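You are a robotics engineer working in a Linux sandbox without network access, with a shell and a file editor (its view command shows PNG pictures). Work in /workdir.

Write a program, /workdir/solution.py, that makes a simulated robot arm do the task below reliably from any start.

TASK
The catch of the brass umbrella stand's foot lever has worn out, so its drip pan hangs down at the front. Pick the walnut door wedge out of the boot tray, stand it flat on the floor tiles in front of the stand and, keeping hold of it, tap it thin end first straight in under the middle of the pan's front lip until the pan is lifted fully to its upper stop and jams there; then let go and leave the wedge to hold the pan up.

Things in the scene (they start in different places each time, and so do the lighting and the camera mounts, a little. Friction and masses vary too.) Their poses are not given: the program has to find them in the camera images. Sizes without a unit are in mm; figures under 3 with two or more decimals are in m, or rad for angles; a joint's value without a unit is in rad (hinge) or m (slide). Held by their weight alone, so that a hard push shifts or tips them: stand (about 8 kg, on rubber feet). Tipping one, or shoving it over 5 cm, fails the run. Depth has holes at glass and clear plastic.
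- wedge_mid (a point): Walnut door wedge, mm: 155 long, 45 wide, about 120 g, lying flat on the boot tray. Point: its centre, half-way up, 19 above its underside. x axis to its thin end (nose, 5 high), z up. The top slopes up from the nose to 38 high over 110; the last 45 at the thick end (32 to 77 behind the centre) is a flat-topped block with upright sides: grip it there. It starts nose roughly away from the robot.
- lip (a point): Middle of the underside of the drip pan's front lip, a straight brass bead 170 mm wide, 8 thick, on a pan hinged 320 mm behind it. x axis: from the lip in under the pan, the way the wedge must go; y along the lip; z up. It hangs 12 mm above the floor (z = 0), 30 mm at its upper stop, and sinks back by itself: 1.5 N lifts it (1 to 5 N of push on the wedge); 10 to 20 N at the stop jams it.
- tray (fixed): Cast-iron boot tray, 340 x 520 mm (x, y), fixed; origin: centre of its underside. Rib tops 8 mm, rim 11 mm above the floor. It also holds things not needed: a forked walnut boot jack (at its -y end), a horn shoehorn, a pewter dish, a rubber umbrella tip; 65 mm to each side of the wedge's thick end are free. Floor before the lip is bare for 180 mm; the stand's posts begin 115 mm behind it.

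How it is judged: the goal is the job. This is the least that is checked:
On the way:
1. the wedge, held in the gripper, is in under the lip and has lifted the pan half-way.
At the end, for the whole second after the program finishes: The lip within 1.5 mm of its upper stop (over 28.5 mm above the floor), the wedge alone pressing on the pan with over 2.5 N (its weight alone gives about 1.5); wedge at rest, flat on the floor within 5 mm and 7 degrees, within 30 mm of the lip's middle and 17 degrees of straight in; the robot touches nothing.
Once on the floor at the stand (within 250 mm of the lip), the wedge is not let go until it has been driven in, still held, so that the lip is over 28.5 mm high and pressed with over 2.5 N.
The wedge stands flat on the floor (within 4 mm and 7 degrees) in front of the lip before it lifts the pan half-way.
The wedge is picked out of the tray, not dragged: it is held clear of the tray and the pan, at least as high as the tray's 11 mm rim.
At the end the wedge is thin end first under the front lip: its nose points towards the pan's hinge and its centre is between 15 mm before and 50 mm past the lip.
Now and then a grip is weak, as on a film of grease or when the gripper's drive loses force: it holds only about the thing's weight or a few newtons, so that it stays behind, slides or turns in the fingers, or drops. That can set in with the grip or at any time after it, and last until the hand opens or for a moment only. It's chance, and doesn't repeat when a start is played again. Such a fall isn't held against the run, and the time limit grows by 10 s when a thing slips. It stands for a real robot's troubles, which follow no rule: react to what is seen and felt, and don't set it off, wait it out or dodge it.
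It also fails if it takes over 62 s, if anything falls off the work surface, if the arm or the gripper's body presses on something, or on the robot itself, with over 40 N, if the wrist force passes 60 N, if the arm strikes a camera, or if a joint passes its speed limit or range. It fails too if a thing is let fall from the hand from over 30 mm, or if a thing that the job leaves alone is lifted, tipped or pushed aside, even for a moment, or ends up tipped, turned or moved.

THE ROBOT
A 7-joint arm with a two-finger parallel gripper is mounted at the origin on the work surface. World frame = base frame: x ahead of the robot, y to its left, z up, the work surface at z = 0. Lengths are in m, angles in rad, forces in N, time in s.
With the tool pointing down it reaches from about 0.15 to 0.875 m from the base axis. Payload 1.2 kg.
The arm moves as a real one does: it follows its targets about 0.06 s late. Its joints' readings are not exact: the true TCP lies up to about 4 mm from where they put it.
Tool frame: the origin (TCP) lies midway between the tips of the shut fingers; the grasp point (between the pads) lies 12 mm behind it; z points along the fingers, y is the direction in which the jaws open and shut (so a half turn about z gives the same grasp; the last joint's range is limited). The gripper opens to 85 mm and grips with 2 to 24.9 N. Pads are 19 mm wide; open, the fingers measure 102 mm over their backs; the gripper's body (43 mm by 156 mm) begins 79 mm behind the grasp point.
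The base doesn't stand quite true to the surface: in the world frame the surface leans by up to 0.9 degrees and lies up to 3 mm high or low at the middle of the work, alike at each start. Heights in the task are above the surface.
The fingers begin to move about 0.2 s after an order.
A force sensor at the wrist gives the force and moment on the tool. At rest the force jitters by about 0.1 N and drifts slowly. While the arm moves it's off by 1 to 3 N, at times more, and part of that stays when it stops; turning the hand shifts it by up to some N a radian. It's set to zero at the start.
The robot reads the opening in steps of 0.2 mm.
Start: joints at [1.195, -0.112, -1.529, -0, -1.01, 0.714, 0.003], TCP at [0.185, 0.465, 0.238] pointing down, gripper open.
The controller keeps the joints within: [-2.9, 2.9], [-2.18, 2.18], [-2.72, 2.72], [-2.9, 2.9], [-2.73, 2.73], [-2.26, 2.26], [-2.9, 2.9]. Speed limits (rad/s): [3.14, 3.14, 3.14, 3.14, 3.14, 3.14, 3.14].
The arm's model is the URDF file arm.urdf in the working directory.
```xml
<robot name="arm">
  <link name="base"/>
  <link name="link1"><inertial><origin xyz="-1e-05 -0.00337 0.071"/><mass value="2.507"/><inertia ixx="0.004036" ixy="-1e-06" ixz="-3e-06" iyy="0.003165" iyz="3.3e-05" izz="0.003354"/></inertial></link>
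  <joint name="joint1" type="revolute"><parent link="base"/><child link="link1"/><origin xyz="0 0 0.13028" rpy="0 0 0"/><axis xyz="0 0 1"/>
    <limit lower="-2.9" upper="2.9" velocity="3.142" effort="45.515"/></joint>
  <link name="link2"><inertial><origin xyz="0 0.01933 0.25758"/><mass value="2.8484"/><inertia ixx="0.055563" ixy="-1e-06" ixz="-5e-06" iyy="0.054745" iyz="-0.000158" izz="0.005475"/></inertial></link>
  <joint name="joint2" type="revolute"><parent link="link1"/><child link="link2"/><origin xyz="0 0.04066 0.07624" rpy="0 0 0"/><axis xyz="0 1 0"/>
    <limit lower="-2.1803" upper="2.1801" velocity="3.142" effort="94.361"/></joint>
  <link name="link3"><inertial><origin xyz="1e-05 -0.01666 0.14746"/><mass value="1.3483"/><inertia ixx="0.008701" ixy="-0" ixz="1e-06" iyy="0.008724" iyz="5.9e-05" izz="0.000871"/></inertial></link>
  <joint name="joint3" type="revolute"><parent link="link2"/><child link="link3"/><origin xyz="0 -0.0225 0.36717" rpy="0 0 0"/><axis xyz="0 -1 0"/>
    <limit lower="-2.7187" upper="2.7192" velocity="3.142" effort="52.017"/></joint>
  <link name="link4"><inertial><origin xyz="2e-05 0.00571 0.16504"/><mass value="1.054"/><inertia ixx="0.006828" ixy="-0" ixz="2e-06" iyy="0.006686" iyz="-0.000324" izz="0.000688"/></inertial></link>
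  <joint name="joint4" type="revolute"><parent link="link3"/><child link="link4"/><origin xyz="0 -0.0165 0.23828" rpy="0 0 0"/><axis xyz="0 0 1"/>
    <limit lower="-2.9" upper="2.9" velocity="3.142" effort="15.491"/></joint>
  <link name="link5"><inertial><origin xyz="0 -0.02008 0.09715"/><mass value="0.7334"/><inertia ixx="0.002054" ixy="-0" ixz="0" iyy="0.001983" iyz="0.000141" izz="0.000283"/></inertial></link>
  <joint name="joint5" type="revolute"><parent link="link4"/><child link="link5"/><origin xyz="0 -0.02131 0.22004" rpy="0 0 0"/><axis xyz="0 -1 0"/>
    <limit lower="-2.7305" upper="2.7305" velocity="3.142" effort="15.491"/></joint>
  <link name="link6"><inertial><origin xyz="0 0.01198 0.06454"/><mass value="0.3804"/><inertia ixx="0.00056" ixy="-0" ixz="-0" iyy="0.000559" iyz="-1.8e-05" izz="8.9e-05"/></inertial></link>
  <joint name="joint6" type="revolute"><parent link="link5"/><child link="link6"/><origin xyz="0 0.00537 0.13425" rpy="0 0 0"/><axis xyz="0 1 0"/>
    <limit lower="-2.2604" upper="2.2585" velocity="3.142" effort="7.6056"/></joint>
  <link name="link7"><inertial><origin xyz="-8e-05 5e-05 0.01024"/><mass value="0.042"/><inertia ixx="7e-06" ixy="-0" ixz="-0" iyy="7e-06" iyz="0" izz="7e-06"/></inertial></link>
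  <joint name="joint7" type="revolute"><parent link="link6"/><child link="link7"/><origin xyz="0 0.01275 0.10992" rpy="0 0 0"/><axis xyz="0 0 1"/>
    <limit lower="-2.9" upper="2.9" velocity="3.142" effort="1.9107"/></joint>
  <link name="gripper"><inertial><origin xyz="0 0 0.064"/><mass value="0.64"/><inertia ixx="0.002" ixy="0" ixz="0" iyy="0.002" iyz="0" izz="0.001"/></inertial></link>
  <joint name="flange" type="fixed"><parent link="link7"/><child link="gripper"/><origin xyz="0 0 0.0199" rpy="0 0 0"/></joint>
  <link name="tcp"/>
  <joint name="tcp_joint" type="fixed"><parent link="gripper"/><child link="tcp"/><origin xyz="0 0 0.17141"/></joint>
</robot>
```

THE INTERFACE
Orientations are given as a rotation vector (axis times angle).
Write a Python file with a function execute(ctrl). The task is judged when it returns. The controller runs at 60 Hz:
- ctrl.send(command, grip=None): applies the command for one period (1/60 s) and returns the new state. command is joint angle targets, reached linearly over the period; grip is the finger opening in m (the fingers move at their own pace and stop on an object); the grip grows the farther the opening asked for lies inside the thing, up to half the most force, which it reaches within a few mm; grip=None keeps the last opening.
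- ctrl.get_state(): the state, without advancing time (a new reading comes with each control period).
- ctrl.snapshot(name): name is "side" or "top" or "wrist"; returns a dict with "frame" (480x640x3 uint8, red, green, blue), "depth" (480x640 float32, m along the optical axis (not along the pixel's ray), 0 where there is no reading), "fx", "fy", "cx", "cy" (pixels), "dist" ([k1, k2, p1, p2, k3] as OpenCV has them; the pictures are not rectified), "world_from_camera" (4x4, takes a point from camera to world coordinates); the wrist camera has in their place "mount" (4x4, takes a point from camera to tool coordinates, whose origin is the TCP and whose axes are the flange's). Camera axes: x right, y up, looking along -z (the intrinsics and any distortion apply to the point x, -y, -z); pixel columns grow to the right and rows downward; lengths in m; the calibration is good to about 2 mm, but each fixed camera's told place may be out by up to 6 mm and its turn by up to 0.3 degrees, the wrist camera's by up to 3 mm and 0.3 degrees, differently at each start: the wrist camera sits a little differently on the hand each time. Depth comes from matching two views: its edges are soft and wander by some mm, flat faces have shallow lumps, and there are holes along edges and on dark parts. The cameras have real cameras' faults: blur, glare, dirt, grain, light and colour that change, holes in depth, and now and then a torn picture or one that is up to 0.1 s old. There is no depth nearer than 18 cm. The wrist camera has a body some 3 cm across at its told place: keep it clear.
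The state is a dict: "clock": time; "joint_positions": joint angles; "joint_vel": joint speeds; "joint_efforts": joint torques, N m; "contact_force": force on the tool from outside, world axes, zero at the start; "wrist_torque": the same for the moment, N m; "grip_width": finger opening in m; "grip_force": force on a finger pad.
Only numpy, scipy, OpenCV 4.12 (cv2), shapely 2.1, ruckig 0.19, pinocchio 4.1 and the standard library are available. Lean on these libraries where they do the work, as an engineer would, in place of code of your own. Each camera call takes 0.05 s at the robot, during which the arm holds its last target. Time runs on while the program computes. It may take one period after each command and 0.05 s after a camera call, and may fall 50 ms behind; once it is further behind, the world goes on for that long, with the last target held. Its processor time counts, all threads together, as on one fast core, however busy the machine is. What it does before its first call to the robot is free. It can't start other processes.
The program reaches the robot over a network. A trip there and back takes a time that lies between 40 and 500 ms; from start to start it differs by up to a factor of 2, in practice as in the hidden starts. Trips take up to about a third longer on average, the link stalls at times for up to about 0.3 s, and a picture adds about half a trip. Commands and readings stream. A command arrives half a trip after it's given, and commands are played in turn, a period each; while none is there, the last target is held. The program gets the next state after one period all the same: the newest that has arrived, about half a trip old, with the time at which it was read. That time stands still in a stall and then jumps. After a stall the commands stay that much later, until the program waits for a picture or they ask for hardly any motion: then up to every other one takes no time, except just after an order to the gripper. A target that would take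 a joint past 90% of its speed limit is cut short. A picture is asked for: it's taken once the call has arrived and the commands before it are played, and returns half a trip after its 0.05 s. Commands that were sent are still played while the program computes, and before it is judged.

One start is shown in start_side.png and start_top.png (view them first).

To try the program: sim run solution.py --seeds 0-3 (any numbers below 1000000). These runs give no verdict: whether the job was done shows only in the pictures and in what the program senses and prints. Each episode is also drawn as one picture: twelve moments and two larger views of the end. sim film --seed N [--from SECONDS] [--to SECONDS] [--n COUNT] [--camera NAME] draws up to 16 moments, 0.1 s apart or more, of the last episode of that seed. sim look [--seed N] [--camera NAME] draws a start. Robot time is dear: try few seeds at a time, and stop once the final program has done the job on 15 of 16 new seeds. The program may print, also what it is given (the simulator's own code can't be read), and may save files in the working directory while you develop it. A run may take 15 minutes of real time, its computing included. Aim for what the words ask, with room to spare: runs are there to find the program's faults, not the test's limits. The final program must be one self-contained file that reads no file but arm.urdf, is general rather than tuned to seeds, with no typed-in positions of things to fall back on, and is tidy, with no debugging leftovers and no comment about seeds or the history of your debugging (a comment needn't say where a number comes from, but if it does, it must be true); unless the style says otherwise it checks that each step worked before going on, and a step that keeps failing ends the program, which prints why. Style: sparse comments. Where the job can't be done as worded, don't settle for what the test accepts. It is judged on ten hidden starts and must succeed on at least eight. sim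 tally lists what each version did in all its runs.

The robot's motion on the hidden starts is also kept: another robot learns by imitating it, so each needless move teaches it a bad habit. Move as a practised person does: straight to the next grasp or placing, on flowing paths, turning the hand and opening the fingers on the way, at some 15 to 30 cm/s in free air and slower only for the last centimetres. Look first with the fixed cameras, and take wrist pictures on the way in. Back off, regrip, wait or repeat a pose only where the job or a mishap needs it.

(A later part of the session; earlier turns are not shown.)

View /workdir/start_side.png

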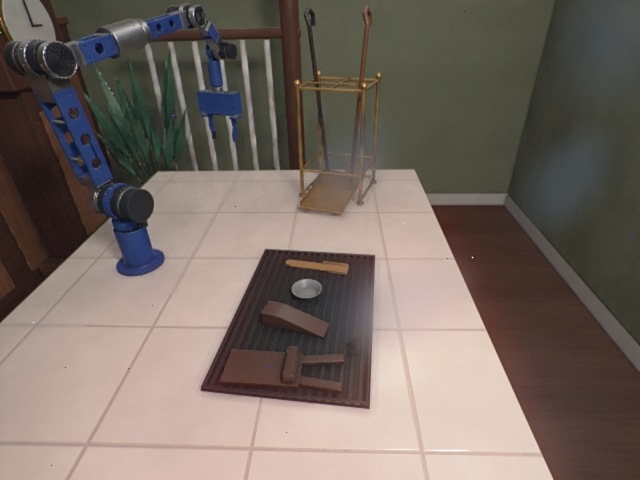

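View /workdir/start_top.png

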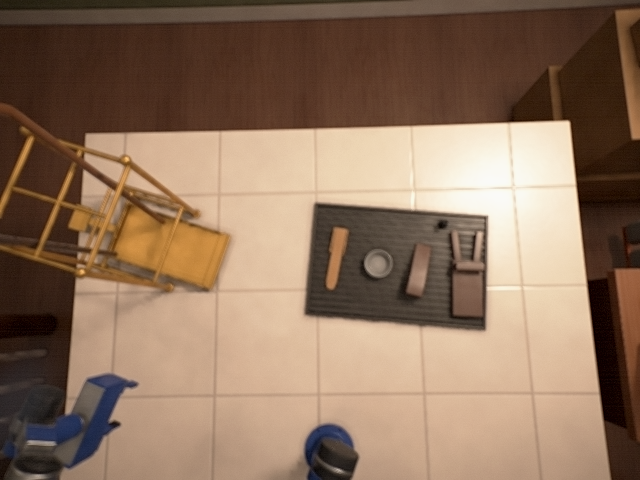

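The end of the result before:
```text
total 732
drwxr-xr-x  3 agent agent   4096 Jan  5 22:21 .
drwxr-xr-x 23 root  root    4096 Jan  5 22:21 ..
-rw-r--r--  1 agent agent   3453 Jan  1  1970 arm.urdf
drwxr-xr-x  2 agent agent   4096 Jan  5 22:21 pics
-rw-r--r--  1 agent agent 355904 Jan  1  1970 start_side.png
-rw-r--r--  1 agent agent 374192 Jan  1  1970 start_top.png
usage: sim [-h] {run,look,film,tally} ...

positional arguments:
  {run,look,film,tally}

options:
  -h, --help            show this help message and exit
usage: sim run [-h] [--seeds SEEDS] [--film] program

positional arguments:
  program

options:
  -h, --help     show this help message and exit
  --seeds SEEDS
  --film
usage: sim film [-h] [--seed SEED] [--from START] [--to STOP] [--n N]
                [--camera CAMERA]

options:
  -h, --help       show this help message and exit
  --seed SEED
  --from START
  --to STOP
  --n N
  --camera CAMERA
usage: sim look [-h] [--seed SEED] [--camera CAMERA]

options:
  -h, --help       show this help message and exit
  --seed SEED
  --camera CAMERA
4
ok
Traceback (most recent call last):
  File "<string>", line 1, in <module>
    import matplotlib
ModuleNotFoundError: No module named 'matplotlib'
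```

```bash
cd /workdir; for s in 0 1 2 3 4 5 6 7 8 9 10 11; do sim look --seed $s --camera top; done; sim look --seed 1 --camera wrist; ls pics
```

```text
picture: /workdir/pics/look_1.png
picture: /workdir/pics/look_2.png
picture: /workdir/pics/look_3.png
picture: /workdir/pics/look_4.png
picture: /workdir/pics/look_5.png
picture: /workdir/pics/look_6.png
picture: /workdir/pics/look_7.png
picture: /workdir/pics/look_8.png
picture: /workdir/pics/look_9.png
picture: /workdir/pics/look_10.png
picture: /workdir/pics/look_11.png
picture: /workdir/pics/look_12.png
picture: /workdir/pics/look_13.png
look_1.png
look_10.png
look_11.png
look_12.png
look_13.png
look_2.png
look_3.png
look_4.png
look_5.png
look_6.png
look_7.png
look_8.png
look_9.png
```

```bash
cd /workdir; python3 -c "
import cv2,numpy as np
I=[cv2.imread(f'pics/look_{i}.png') for i in range(1,13)]
print(I[0].shape)
cv2.imwrite('m.png',np.vstack([np.hstack(I[i:i+3]) for i in range(0,12,3)]))"
```

View /workdir/m.png

View /workdir/pics/look_13.png

```text
(480, 640, 3)
```

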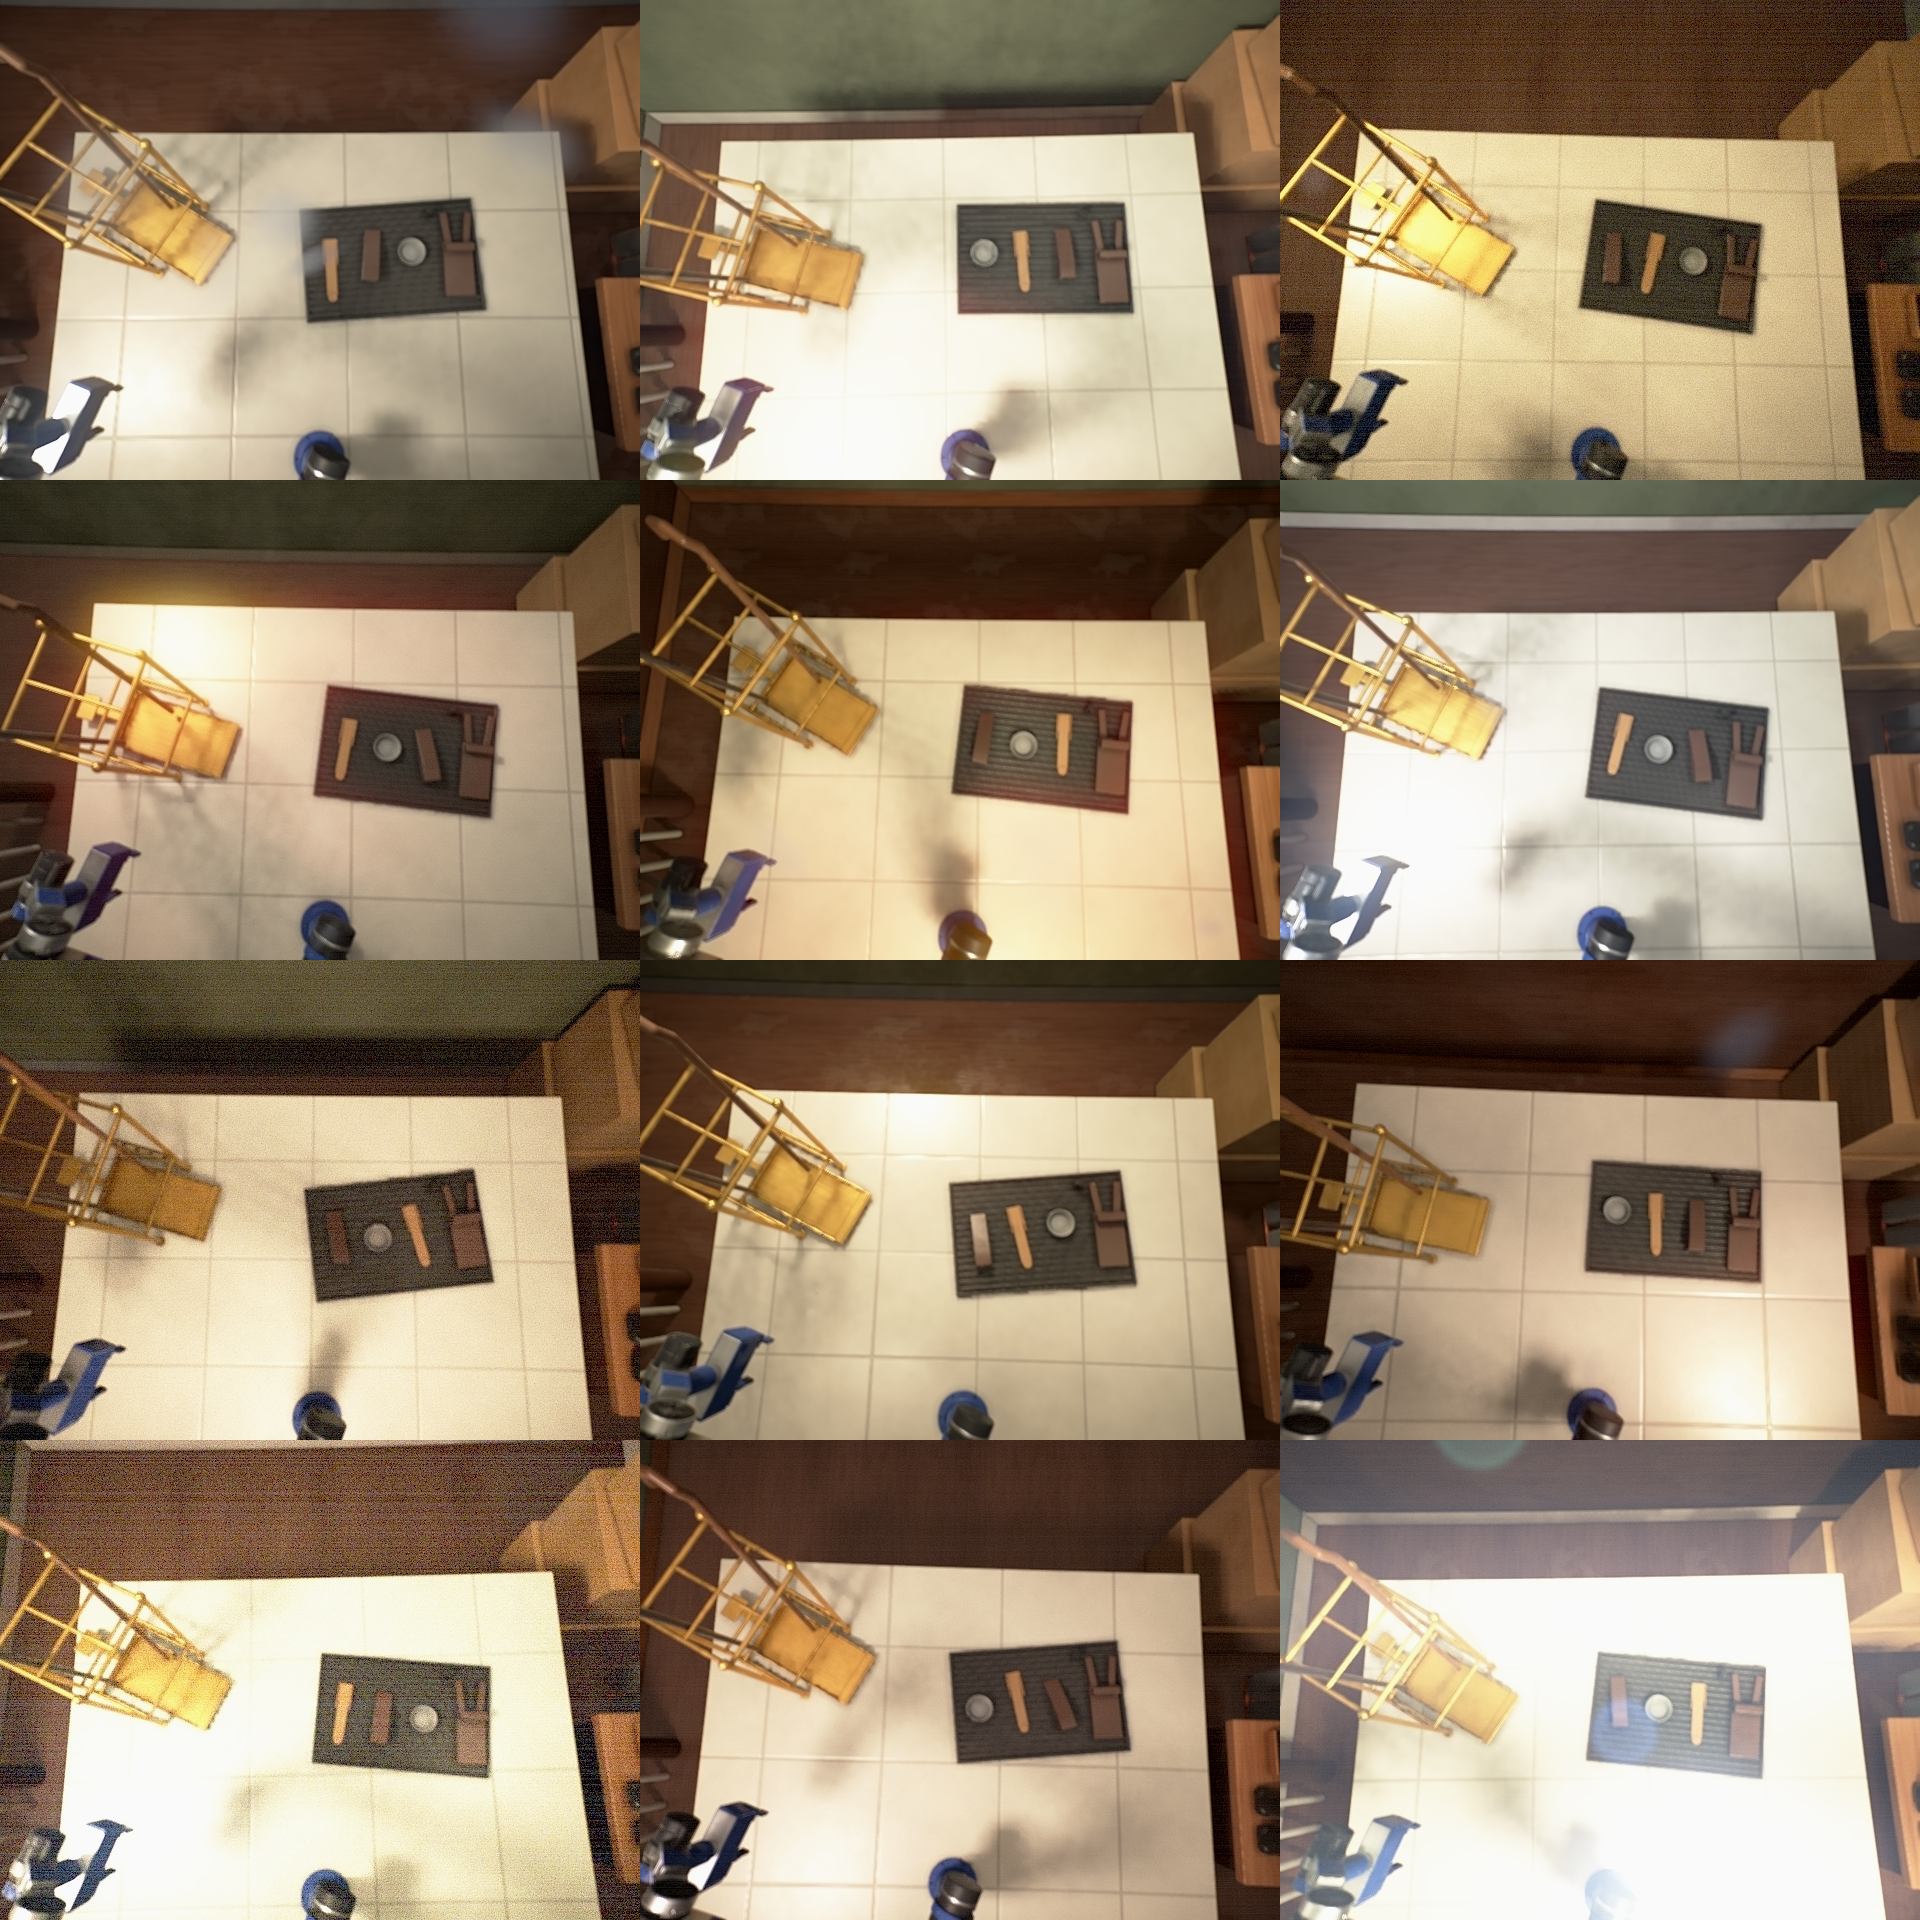

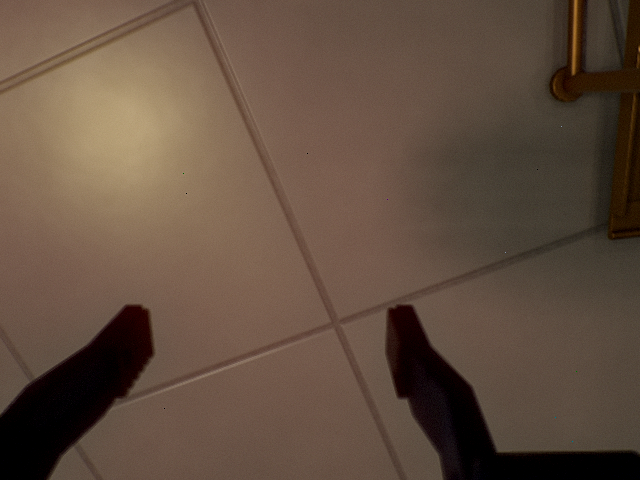

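```bash
cd /workdir; mkdir -p data; cat > grab.py <<'E'
import pickle, time, numpy as np, os
def execute(ctrl):
    s=ctrl.get_state(); print(s)
    d={'state':s}
    for n in ['top','side','wrist','top']:
        x=ctrl.snapshot(n); d[n if n not in d else n+'2']=x
        print(n, ctrl.get_state()['clock'])
    k=len(os.listdir('/workdir/data'))
    pickle.dump(d,open(f'/workdir/data/g_{time.time_ns()}.pkl','wb'))
    for n in ['top','side','wrist']:
        print({k:v for k,v in d[n].items() if k not in('frame','depth')})
E
time sim run grab.py --seeds 0; ls data
```

```text
seed 0: ran (1.82 s)
  peaks (forces smoothed over 0.04 s; joint_speed as a share of its limit): {'wrist_N': 0.08, 'joint_speed': 0.0}
  printed:
    {'clock': 0.0, 'joint_positions': array([ 1.19803574, -0.10791878, -1.52943886,  0.0028461 , -1.01567969,
            0.71117164,  0.00345448]), 'joint_vel': array([-0.00059245, -0.00125945, -0.00264877, -0.00090123,  0.0049049 ,
            0.00357667,  0.00026159]), 'joint_efforts': array([-6.68897588e-02, -1.27688749e+01,  1.80647060e+01, -2.77719543e-01,
            1.26714331e+00,  3.26921211e-02,  5.05397309e-03]), 'contact_force': array([0., 0., 0.]), 'wrist_torque': array([-0.00330733, -0.0021393 , -0.00497474]), 'grip_force': 0.0, 'grip_width': 0.084552}
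    top 0.1083
    side 0.2333
    wrist 0.3667
    top 0.5
    {'fx': 399.5, 'fy': 399.5, 'cx': 318.1, 'cy': 258.2, 'dist': array([0.0319, 0.    , 0.    , 0.    , 0.    ]), 'world_from_camera': array([[-0.00730241,  0.98731086, -0.15863145,  0.3674389 ],
           [-0.99997253, -0.00700881,  0.00241019,  0.00399784],
           [ 0.00126779,  0.15864469,  0.98733493,  1.17527348],
           [ 0.        ,  0.        ,  0.        ,  1.        ]])}
    {'fx': 391.46, 'fy': 391.02, 'cx': 321.97, 'cy': 241.88, 'dist': array([-0.05175,  0.06278,  0.00049,  0.00097, -0.02126]), 'world_from_camera': array([[ 0.99871316, -0.02914489,  0.04150418,  0.59755846],
           [ 0.05058298,  0.51341062, -0.85665098, -0.97202758],
           [ 0.00365831,  0.85764801,  0.51422418,  0.63384071],
           [ 0.        ,  0.        ,  0.        ,  1.        ]])}
    {'fx': 463.71, 'fy': 463.77, 'cx': 320.42, 'cy': 239.98, 'dist': array([ 6.880e-03, -5.563e-02, -2.800e-04,  6.000e-05,  3.767e-02]), 'mount': array([[-4.92375859e-04, -9.59966793e-01, -2.80113395e-01,
            -7.61707241e-02],
           [-9.99999580e-01,  2.55976188e-04,  8.80525589e-04,
            -1.62198568e-02],
           [-7.73572967e-04,  2.80113711e-01, -9.59966515e-01,
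            -1.51665807e-01],
           [ 0.00000000e+00,  0.00000000e+00,  0.00000000e+00,
             1.00000000e+00]])}
1 run
g_1799187758218436768.pkl

real	0m2.627s
user	0m0.010s
sys	0m0.010s
```

```bash
cd /workdir; mv data/g_* data/s0.pkl; sed -i '/print/d;/for n in \[.top.,.side.,.wrist.\]:/d' grab.py; sed -i 's/    d={.state.:s}/    d={"state":ctrl.get_state()}/' grab.py; for s in 1 2 3 4 5 6 7 8 9 10 11; do sim run grab.py --seeds $s | head -1; mv data/g_* data/s$s.pkl; done
cat > viz.py <<'E'
import pickle,cv2,numpy as np
def cloud(s,T=None):
    u,v=np.meshgrid(np.arange(640.),np.arange(480.))
    K=np.array([[s['fx'],0,s['cx']],[0,s['fy'],s['cy']],[0,0,1]])
    n=cv2.undistortPoints(np.stack([u,v],-1).reshape(-1,1,2),K,s['dist']).reshape(480,640,2)
    d=s['depth']; P=np.stack([n[...,0]*d,-n[...,1]*d,-d],-1)
    if T is None:T=s['world_from_camera']
    return P@T[:3,:3].T+T[:3,3]
def hz(s,T=None,lo=-.015,hi=.06):
    P=cloud(s,T); im=cv2.applyColorMap(np.clip((P[...,2]-lo)/(hi-lo)*255,0,255).astype(np.uint8),cv2.COLORMAP_TURBO); im[s['depth']==0]=0
    return im
E
python3 -c "
from viz import *
rows=[]
for k in [0,6,11]:
    d=pickle.load(open(f'data/s{k}.pkl','rb'))
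    rows.append(np.hstack([hz(d['top']),hz(d['side']),d['side']['frame'][...,::-1]]))
cv2.imwrite('m.png',np.vstack(rows))"
```

View /workdir/m.png

```text
seed 1: ran (2.06 s)
seed 2: ran (1.85 s)
seed 3: ran (1.82 s)
seed 4: ran (2.0 s)
seed 5: ran (1.94 s)
seed 6: ran (1.96 s)
seed 7: ran (1.86 s)
seed 8: ran (1.86 s)
seed 9: ran (1.99 s)
seed 10: ran (1.97 s)
seed 11: ran (2.01 s)
```

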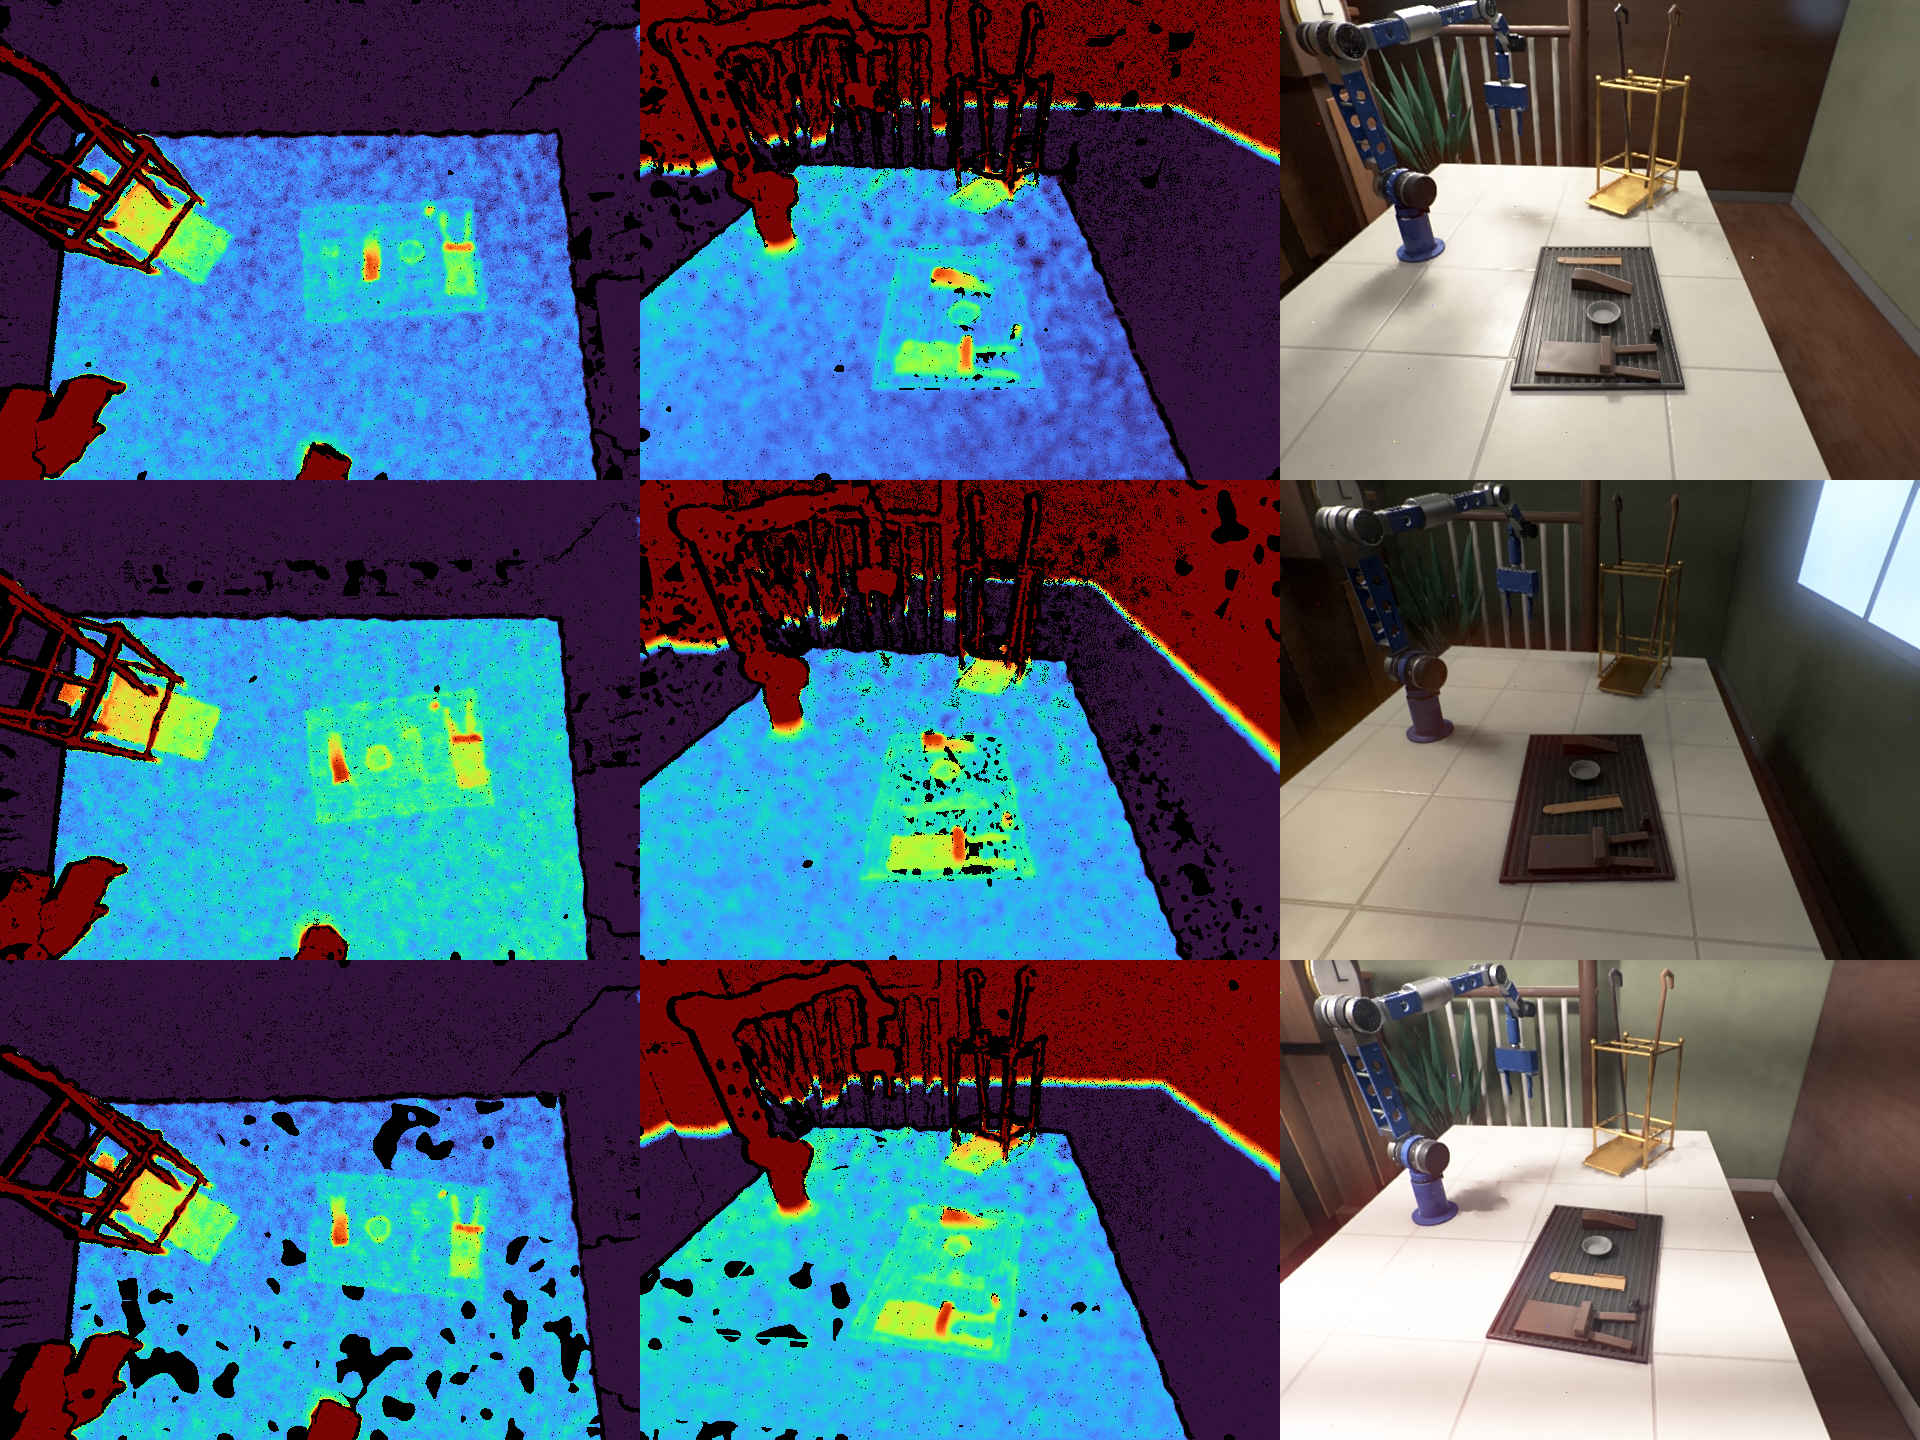

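```bash
cd /workdir; cat >> viz.py <<'E'
def plane(P,ok):
    p=P[ok][::7]; p=p[np.abs(p[:,2])<.03]
    A=np.c_[p[:,:2],np.ones(len(p))]; m=np.ones(len(p),bool)
    for t in (.012,.008,.005,.004,.004):
        c=np.linalg.lstsq(A[m],p[m,2],rcond=None)[0]; m=np.abs(A@c-p[:,2])<t
    return c
E
python3 -c "
from viz import *
from scipy.interpolate import griddata
rows=[]
for k in range(12):
    d=pickle.load(open(f'data/s{k}.pkl','rb'))
    out=[]
    for n in ['top','top2','side']:
        s=d[n];P=cloud(s);c=plane(P,s['depth']>0); out+=[np.degrees(c[0]),np.degrees(c[1]),1000*c@[.5,0,1]]
    print(k,np.round(out,2), d['state']['joint_positions'].round(3), d['wrist']['mount'][:3,3].round(4))
    if k in (0,1,6):
        s=d['top'];P=cloud(s);c=plane(P,s['depth']>0)
        h=P[...,2]-P[...,:2]@c[:2]-c[2]; ok=(s['depth']>0)&(h>-.03)&(h<.08)
        X,Y=np.meshgrid(np.arange(.8,.25,-.0015),np.arange(.8,-.6,-.0015),indexing='ij')
        g=griddata(P[ok][:,:2],np.c_[h[ok],s['frame'][ok]],(X,Y),'nearest')
        rows.append(np.hstack([cv2.applyColorMap(np.clip((g[...,0]+.005)/.06*255,0,255).astype(np.uint8),cv2.COLORMAP_TURBO),g[...,:0:-1].astype(np.uint8)]))
cv2.imwrite('m.png',np.vstack(rows))"
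```

View /workdir/m.png

```text
0 [-0.25  0.11 -1.55 -0.28  0.11 -1.59 -0.5   0.26 -1.82] [ 1.198 -0.108 -1.529  0.003 -1.016  0.711  0.003] [-0.0762 -0.0162 -0.1517]
1 [-0.33  0.31  1.34 -0.35  0.32  1.32 -0.42  0.04 -6.01] [ 1.198 -0.108 -1.529  0.003 -1.016  0.711  0.003] [-0.0762 -0.0162 -0.1517]
2 [-0.05  0.04  2.99 -0.04  0.05  3.08  0.03  0.19 -2.85] [ 1.198 -0.108 -1.529  0.003 -1.016  0.711  0.003] [-0.0762 -0.0162 -0.1517]
3 [ -0.26  -0.15  -4.14  -0.26  -0.15  -4.08  -0.2   -0.2  -10.39] [ 1.198 -0.108 -1.529  0.003 -1.016  0.711  0.003] [-0.0762 -0.0162 -0.1517]
4 [-0.32  0.02  4.92 -0.31  0.03  5.07 -0.38  0.26  0.84] [ 1.198 -0.108 -1.529  0.003 -1.016  0.711  0.003] [-0.0762 -0.0162 -0.1517]
5 [-0.25  0.04 -0.14 -0.22  0.04 -0.02 -0.23  0.23  1.23] [ 1.198 -0.108 -1.529  0.003 -1.016  0.711  0.003] [-0.0762 -0.0162 -0.1517]
6 [-0.18 -0.23  4.65 -0.19 -0.23  4.59 -0.06 -0.01  2.73] [ 1.198 -0.108 -1.529  0.003 -1.016  0.711  0.003] [-0.0762 -0.0162 -0.1517]
7 [-0.01 -0.02 -5.97 -0.02 -0.02 -5.91 -0.3   0.05  4.29] [ 1.198 -0.108 -1.529  0.003 -1.016  0.711  0.003] [-0.0762 -0.0162 -0.1517]
8 [-0.26  0.04  4.14 -0.23  0.06  4.18 -0.38 -0.08 -4.16] [ 1.198 -0.108 -1.529  0.003 -1.016  0.711  0.003] [-0.0762 -0.0162 -0.1517]
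9 [-0.21  0.01 -5.37 -0.19  0.01 -5.43 -0.39  0.35 -5.5 ] [ 1.198 -0.108 -1.529  0.003 -1.016  0.711  0.003] [-0.0762 -0.0162 -0.1517]
10 [-0.3   0.23  1.98 -0.29  0.24  2.14 -0.41  0.31  7.81] [ 1.198 -0.108 -1.529  0.003 -1.016  0.711  0.003] [-0.0762 -0.0162 -0.1517]
11 [-0.41 -0.01  0.49 -0.44 -0.    0.63 -0.28  0.16  4.84] [ 1.198 -0.108 -1.529  0.003 -1.016  0.711  0.003] [-0.0762 -0.0162 -0.1517]
```

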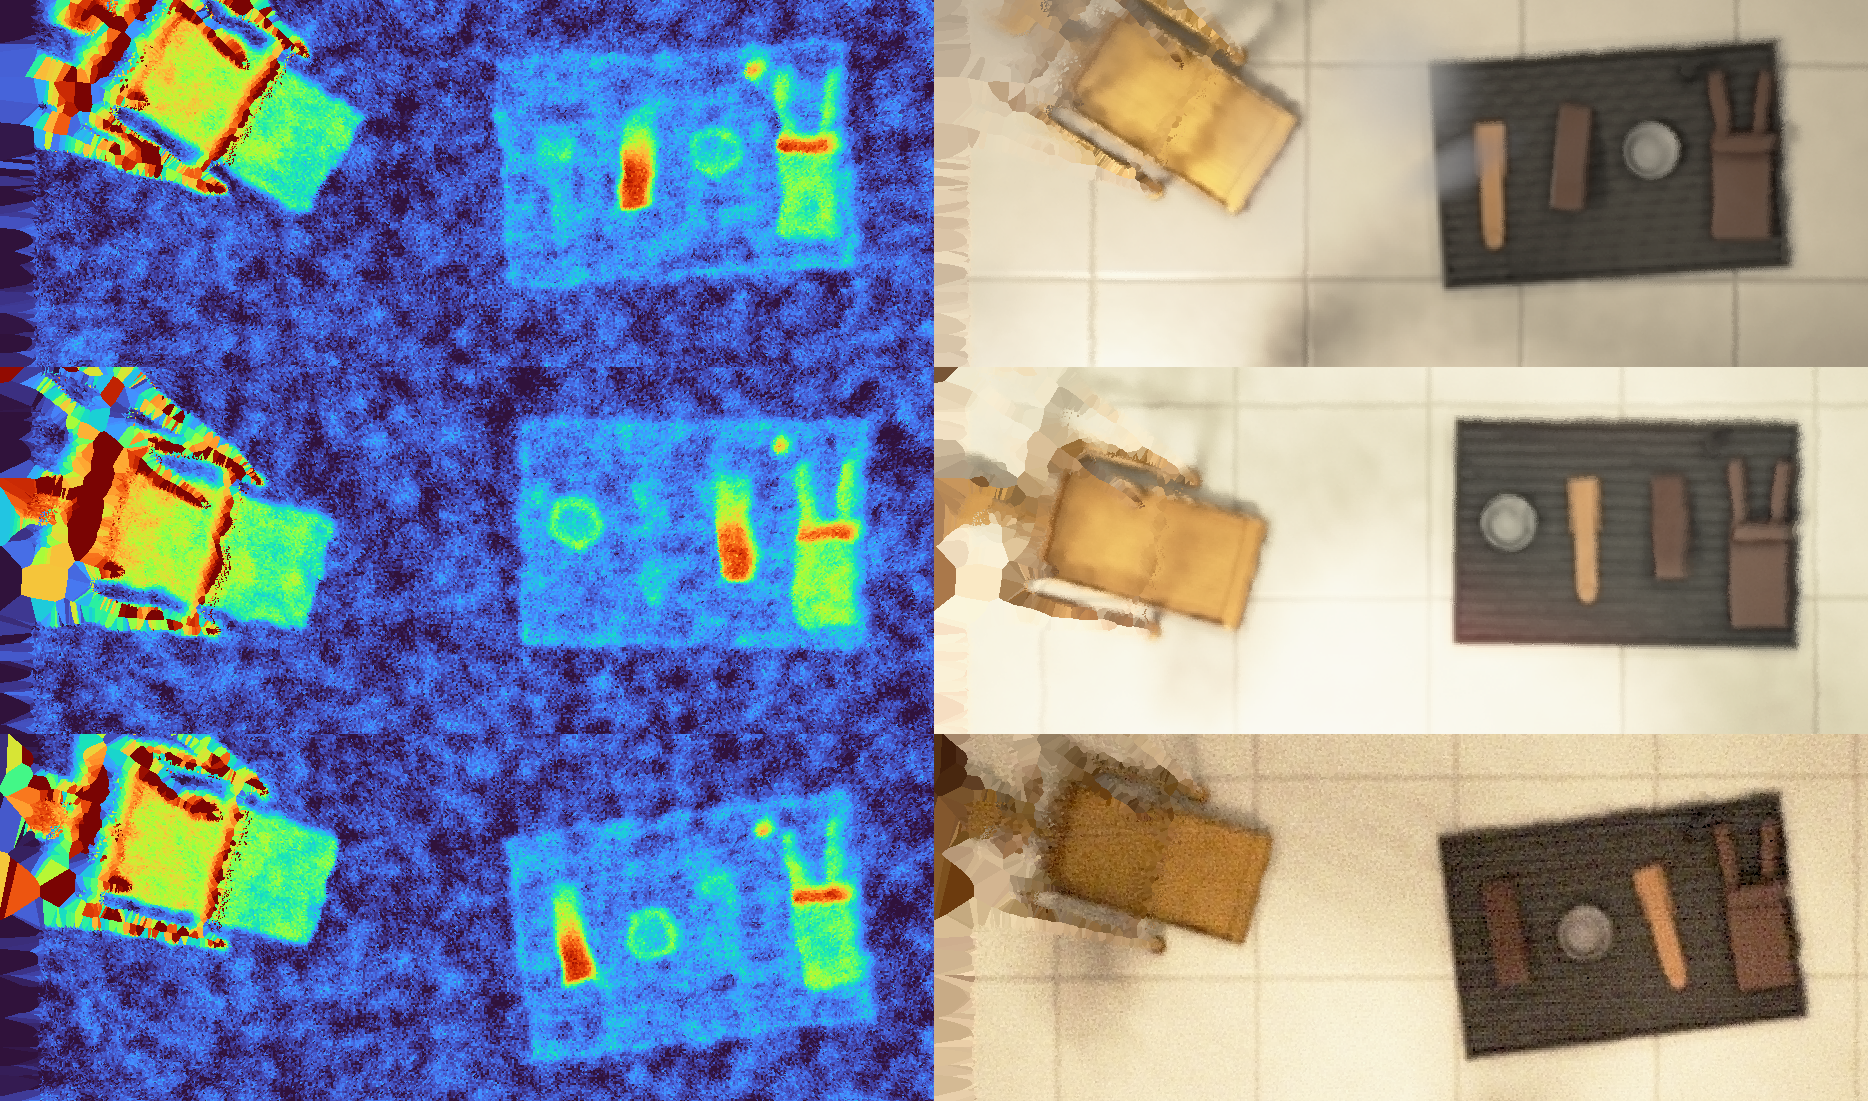

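```bash
cd /workdir; cat > solution.py <<'E'
"""Pick the door wedge out of the boot tray and jam it under the umbrella stand's drip pan."""
import os

import cv2
import numpy as np
import pinocchio as pin
from ruckig import InputParameter, Ruckig, Trajectory
from scipy.interpolate import BSpline
from scipy.optimize import least_squares
from scipy.special import expit

cv2.setNumThreads(1)

DT = 1 / 60
UP = np.array([0, 0, 1.0, 0])  # poses are (x, y, z, yaw)

HALF_LENGTH, HALF_WIDTH, HEIGHT, NOSE, SLOPE = 0.0775, 0.0225, 0.038, 0.005, 0.3
LIP_HALF_WIDTH, BEAD = 0.085, 0.004
GRASP_X, GRASP_Z = -0.054, 0.009


class Failure(Exception):
    pass


def wrap(angle):
    return (angle + np.pi) % (2 * np.pi) - np.pi


def shifted(pose, x=0.0, y=0.0, z=0.0):
    c, s = np.cos(pose[3]), np.sin(pose[3])
    return pose + np.array([c * x - s * y, s * x + c * y, z, 0])


def local(pose, points):
    c, s = np.cos(pose[3]), np.sin(pose[3])
    dx, dy = points[..., 0] - pose[0], points[..., 1] - pose[1]
    return c * dx + s * dy, c * dy - s * dx


def intrinsics(shot):
    return np.array([[shot["fx"], 0, shot["cx"]], [0, shot["fy"], shot["cy"]], [0, 0, 1]])


def cloud(shot, camera, step):
    v, u = np.mgrid[0:480:step, 0:640:step]
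    depth = shot["depth"][::step, ::step]
    ok = depth > 0
    pixels = np.c_[u[ok], v[ok]].astype(np.float32)[:, None]
    rays = cv2.undistortPoints(pixels, intrinsics(shot), np.asarray(shot["dist"]))[:, 0]
    points = np.c_[rays[:, 0], -rays[:, 1], -np.ones(len(rays))] * depth[ok][:, None]
    return points @ camera[:3, :3].T + camera[:3, 3]


def fit_floor(points):
    points = points[np.abs(points[:, 2]) < 0.03]
    points = points[:: max(1, len(points) // 5000)]
    basis = np.c_[points[:, :2], np.ones(len(points))]
    keep = np.ones(len(points), bool)
    for band in (0.012, 0.008, 0.005, 0.004, 0.004):
        plane = np.linalg.lstsq(basis[keep], points[keep, 2], rcond=None)[0]
        keep = np.abs(basis @ plane - points[:, 2]) < band
    return plane


class WedgeShape:
    window = (-0.095, 0.085, 0.040)
    anchor, anchor_heights = -0.05, (0.030, 0.062)

    @staticmethod
    def height(x, y, soft):
        inside = expit((HALF_LENGTH - np.abs(x)) / soft) * expit((HALF_WIDTH - np.abs(y)) / soft)
        return inside * np.clip(NOSE + SLOPE * (HALF_LENGTH - x), NOSE, HEIGHT)


class PanShape:
    window = (-0.045, 0.075, 0.120)
    anchor, anchor_heights = 0.03, (0.014, 0.032)

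    @staticmethod
    def height(x, y, soft):
        inside = expit((x + BEAD) / soft) * expit((LIP_HALF_WIDTH - np.abs(y)) / soft)
        return inside * (0.019 + 0.05 * x)


def search(shape, points, floor):
    cell, size = 0.004, 560
    heights = points[:, 2] - points[:, :2] @ floor[:2] - floor[2]
    keep = (np.hypot(points[:, 0], points[:, 1]) < 0.92) & (heights > -0.02) & (heights < 0.08)
    index = (points[keep, :2] / cell + size / 2).astype(int) @ [size, 1]
    total, count = (
        cv2.GaussianBlur(np.bincount(index, w, size * size).reshape(size, size).astype(np.float32), (3, 3), 0)
        for w in (heights[keep], None))
    grid = np.where(count > 0, total / np.maximum(count, 1e-6), np.nan)
    sparse = grid[::2, ::2]
    cells = 2 * np.argwhere((sparse > shape.anchor_heights[0]) & (sparse < shape.anchor_heights[1]))
    if not len(cells):
        return None
    back, front, side = shape.window
    x, y = (a.ravel() for a in np.meshgrid(np.linspace(back, front, 10), np.linspace(-side, side, 10) * 0.93))
    model = shape.height(x, y, 0.002).astype(np.float32)
    best = (np.inf, None)
    for yaw in np.radians(np.arange(-180, 180, 10)):
        spots = (x - shape.anchor + 1j * y) * np.exp(1j * yaw) / cell
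        offsets = (np.round(spots.real) * size + np.round(spots.imag)).astype(int)
        error = grid.take((cells @ [size, 1])[:, None] + offsets) - model
        base = np.clip(np.where(np.isnan(error), 0, error).mean(1), -0.002, 0.010)
        cost = np.fmin(np.abs(error - base[:, None]), 0.012).mean(1)
        k = cost.argmin()
        if cost[k] < best[0]:
            xy = (cells[k] - size / 2 + 0.5) * cell
            best = (cost[k], shifted(np.r_[xy, xy @ floor[:2] + floor[2] + base[k], yaw], -shape.anchor))
    return best[1]


def refine(shape, points, pose, softs=(0.004, 0.002)):
    back, front, side = shape.window
    for soft in softs:
        x, y = local(pose, points)
        near = points[(x > back) & (x < front) & (np.abs(y) < side) & (np.abs(points[:, 2] - pose[2]) < 0.06)]
        if len(near) < 200:
            return pose, np.inf
        near = near[:: len(near) // 3000 + 1]

        def error(p):
            return shape.height(*local(p, near), soft) + p[2] - near[:, 2]

        pose = least_squares(error, pose, loss="soft_l1", f_scale=0.003, x_scale=[1, 1, 1, 15], max_nfev=12,
                             ftol=1e-4).x
    return pose, np.abs(error(pose)).mean()
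E
cat > t1.py <<'E'
from solution import *
import pickle,time
np.set_printoptions(precision=1,suppress=True,linewidth=200)
U=np.array([1000,1000,1000,57.3])
def proj(s,T,P):
    Q=(P-T[:3,3])@T[:3,:3]*[1,-1,-1]
    return cv2.projectPoints(Q,np.zeros(3),np.zeros(3),intrinsics(s),s['dist'])[0][:,0]
ims=[]
for k in range(12):
    d=pickle.load(open(f'data/s{k}.pkl','rb'))
    for n in ['top','top2','side']:
        t=time.process_time()
        s=d[n];P=cloud(s,s['world_from_camera'],1);f=fit_floor(P)
        w,we=refine(WedgeShape,P,search(WedgeShape,P,f)); l,le=refine(PanShape,P,search(PanShape,P,f))
        print(k,n.ljust(5),w*U,round(we*1000,1),l*U,round(le*1000,1),round(time.process_time()-t,2))
        if n=='top':
            im=cv2.resize(s['frame'][...,::-1],None,fx=2,fy=2)
            for pts in ([shifted(w,x,y,z)[:3] for x,y,z in[(-.0775,-.0225,.038),(-.0775,.0225,.038),(.0775,.0225,.005),(.0775,-.0225,.005)]],[shifted(l,x,y,.02)[:3] for x,y in[(-.004,-.085),(-.004,.085),(.1,.085),(.1,-.085)]]):
                cv2.polylines(im,[(proj(s,s['world_from_camera'],np.array(pts))*2+.5).round().astype(np.int32)],True,(0,255,0))
            ims.append(im[380:660,300:940])
cv2.imwrite('m.png',np.vstack([np.hstack(ims[i:i+3]) for i in range(0,12,3)]))
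E
OMP_NUM_THREADS=1 OPENBLAS_NUM_THREADS=1 python3 t1.py
```

View /workdir/m.png

```text
0 top   [ 563.7 -155.1    5.1   -3.4] 3.4 [551.1 304.4  -2.9  57.1] 3.1 0.1
0 top2  [ 565.  -155.     4.3   -4.8] 3.5 [551.  300.1  -3.2  55.8] 3.1 0.09
0 side  [ 556.8 -152.3    5.2   -6.1] 5.3 [ 510.7 -363.3    0.6  -83.4] 4.2 0.07
1 top   [ 558.3 -298.2    7.7    6.7] 3.3 [488.2 325.8   2.4  74.9] 3.0 0.08
1 top2  [ 561.5 -299.4    7.1    3.5] 3.8 [485.3 326.    2.1  71.7] 3.0 0.08
1 side  [ 566.4 -309.4    0.6   -0.1] 4.0 [492.  333.6  -8.1  71.6] 3.8 0.07
2 top   [559.3 -40.    9.8  -2.6] 3.2 [515.  298.2   1.8  60.2] 3.0 0.07
2 top2  [558.8 -40.5   9.   -4.5] 3.3 [516.5 300.6   1.8  61.4] 3.4 0.07
2 side  [555.3 -31.7   3.9  -1.8] 5.9 [508.1 317.5  -4.3  57. ] 4.0 0.07
3 top   [ 492.6 -296.9    3.8    8.5] 3.6 [493.1 297.9  -6.6  74.5] 3.5 0.08
3 top2  [ 493.6 -294.3    4.1    9.4] 4.5 [492.2 297.9  -6.4  72.8] 3.3 0.08
3 side  [ 495.3 -283.1   -1.9    8.6] 4.8 [488.9 318.3 -13.2  74.1] 3.4 0.08
4 top   [555.6 -53.6  10.4  -7.4] 3.1 [573.8 309.9   2.2  59.5] 3.5 0.07
4 top2  [557.4 -54.   10.2  -9.4] 3.2 [571.8 311.6   2.5  56.6] 3.2 0.07
4 side  [557.1 -57.3   7.1 -10. ] 5.8 [ 480.  -471.6    2.    84.3] 4.6 0.07
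5 top   [ 487.7 -291.6    6.2    0.8] 3.8 [564.6 323.1  -1.1  67.8] 3.3 0.08
5 top2  [ 488.4 -293.9    6.5    0.1] 3.7 [562.8 323.6  -1.5  69.1] 3.3 0.07
5 side  [ 487.3 -292.6    8.6    3.1] 5.0 [562.8 336.4   1.8  66.9] 3.1 0.07
6 top   [503.9 -54.9  10.7  11.8] 3.3 [563.8 316.8   1.3  73.7] 2.9 0.07
6 top2  [504.5 -55.9  10.8   9.4] 3.3 [561.4 318.4   1.4  72. ] 3.1 0.08
6 side  [507.  -55.   10.5   8.3] 5.2 [565.5 327.5   1.8  76.3] 3.6 0.07
7 top   [486.  -40.1   1.4  11.8] 3.7 [545.3 331.4  -7.1  64.9] 3.2 0.08
7 top2  [484.8 -41.5   1.6  10.4] 3.2 [545.6 331.1  -7.9  66.9] 3.4 0.08
7 side  [486.6 -43.6  11.5   7.9] 5.7 [ 503.1 -457.9    7.1   94.3] 4.5 0.07
8 top   [ 539.5 -296.2   11.    -6.3] 3.6 [517.3 334.7   3.6  80.5] 2.9 0.08
8 top2  [ 539.9 -296.8   11.    -4.9] 3.4 [513.5 332.1   2.8  77.7] 3.1 0.08
8 side  [ 540.7 -296.8    4.1   -4.4] 4.5 [507.7 342.9  -5.   78.2] 3.4 0.07
9 top   [ 504.6 -180.     3.2   -7.3] 3.1 [550.3 313.6  -7.8  65.3] 3.6 0.08
9 top2  [ 504.  -180.     2.6   -8.1] 4.0 [549.3 314.2  -7.7  64.9] 3.0 0.08
9 side  [ 487.3 -171.4    2.7  -11.2] 4.6 [530.4 329.5  -5.5  62.5] 3.7 0.07
10 top   [ 524.2 -305.     7.3   16.7] 3.3 [580.2 297.    2.   61.9] 3.2 0.07
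10 top2  [ 524.2 -304.7    7.1   19. ] 3.2 [578.5 298.1   1.3  59.4] 3.4 0.07
10 side  [ 521.1 -300.7   13.4   18.8] 4.5 [576.4 305.    7.8  64.5] 3.4 0.07
11 top   [543.5 -39.5   6.9   1.4] 3.3 [485.9 310.2  -0.8  56.7] 3.2 0.07
11 top2  [539.7 -39.6   5.5   2.1] 3.1 [486.4 311.7  -0.8  56. ] 3.2 0.08
11 side  [547.6 -38.4  11.7   2.9] 4.6 [489.4 318.1   4.2  58.8] 3.5 0.07
```

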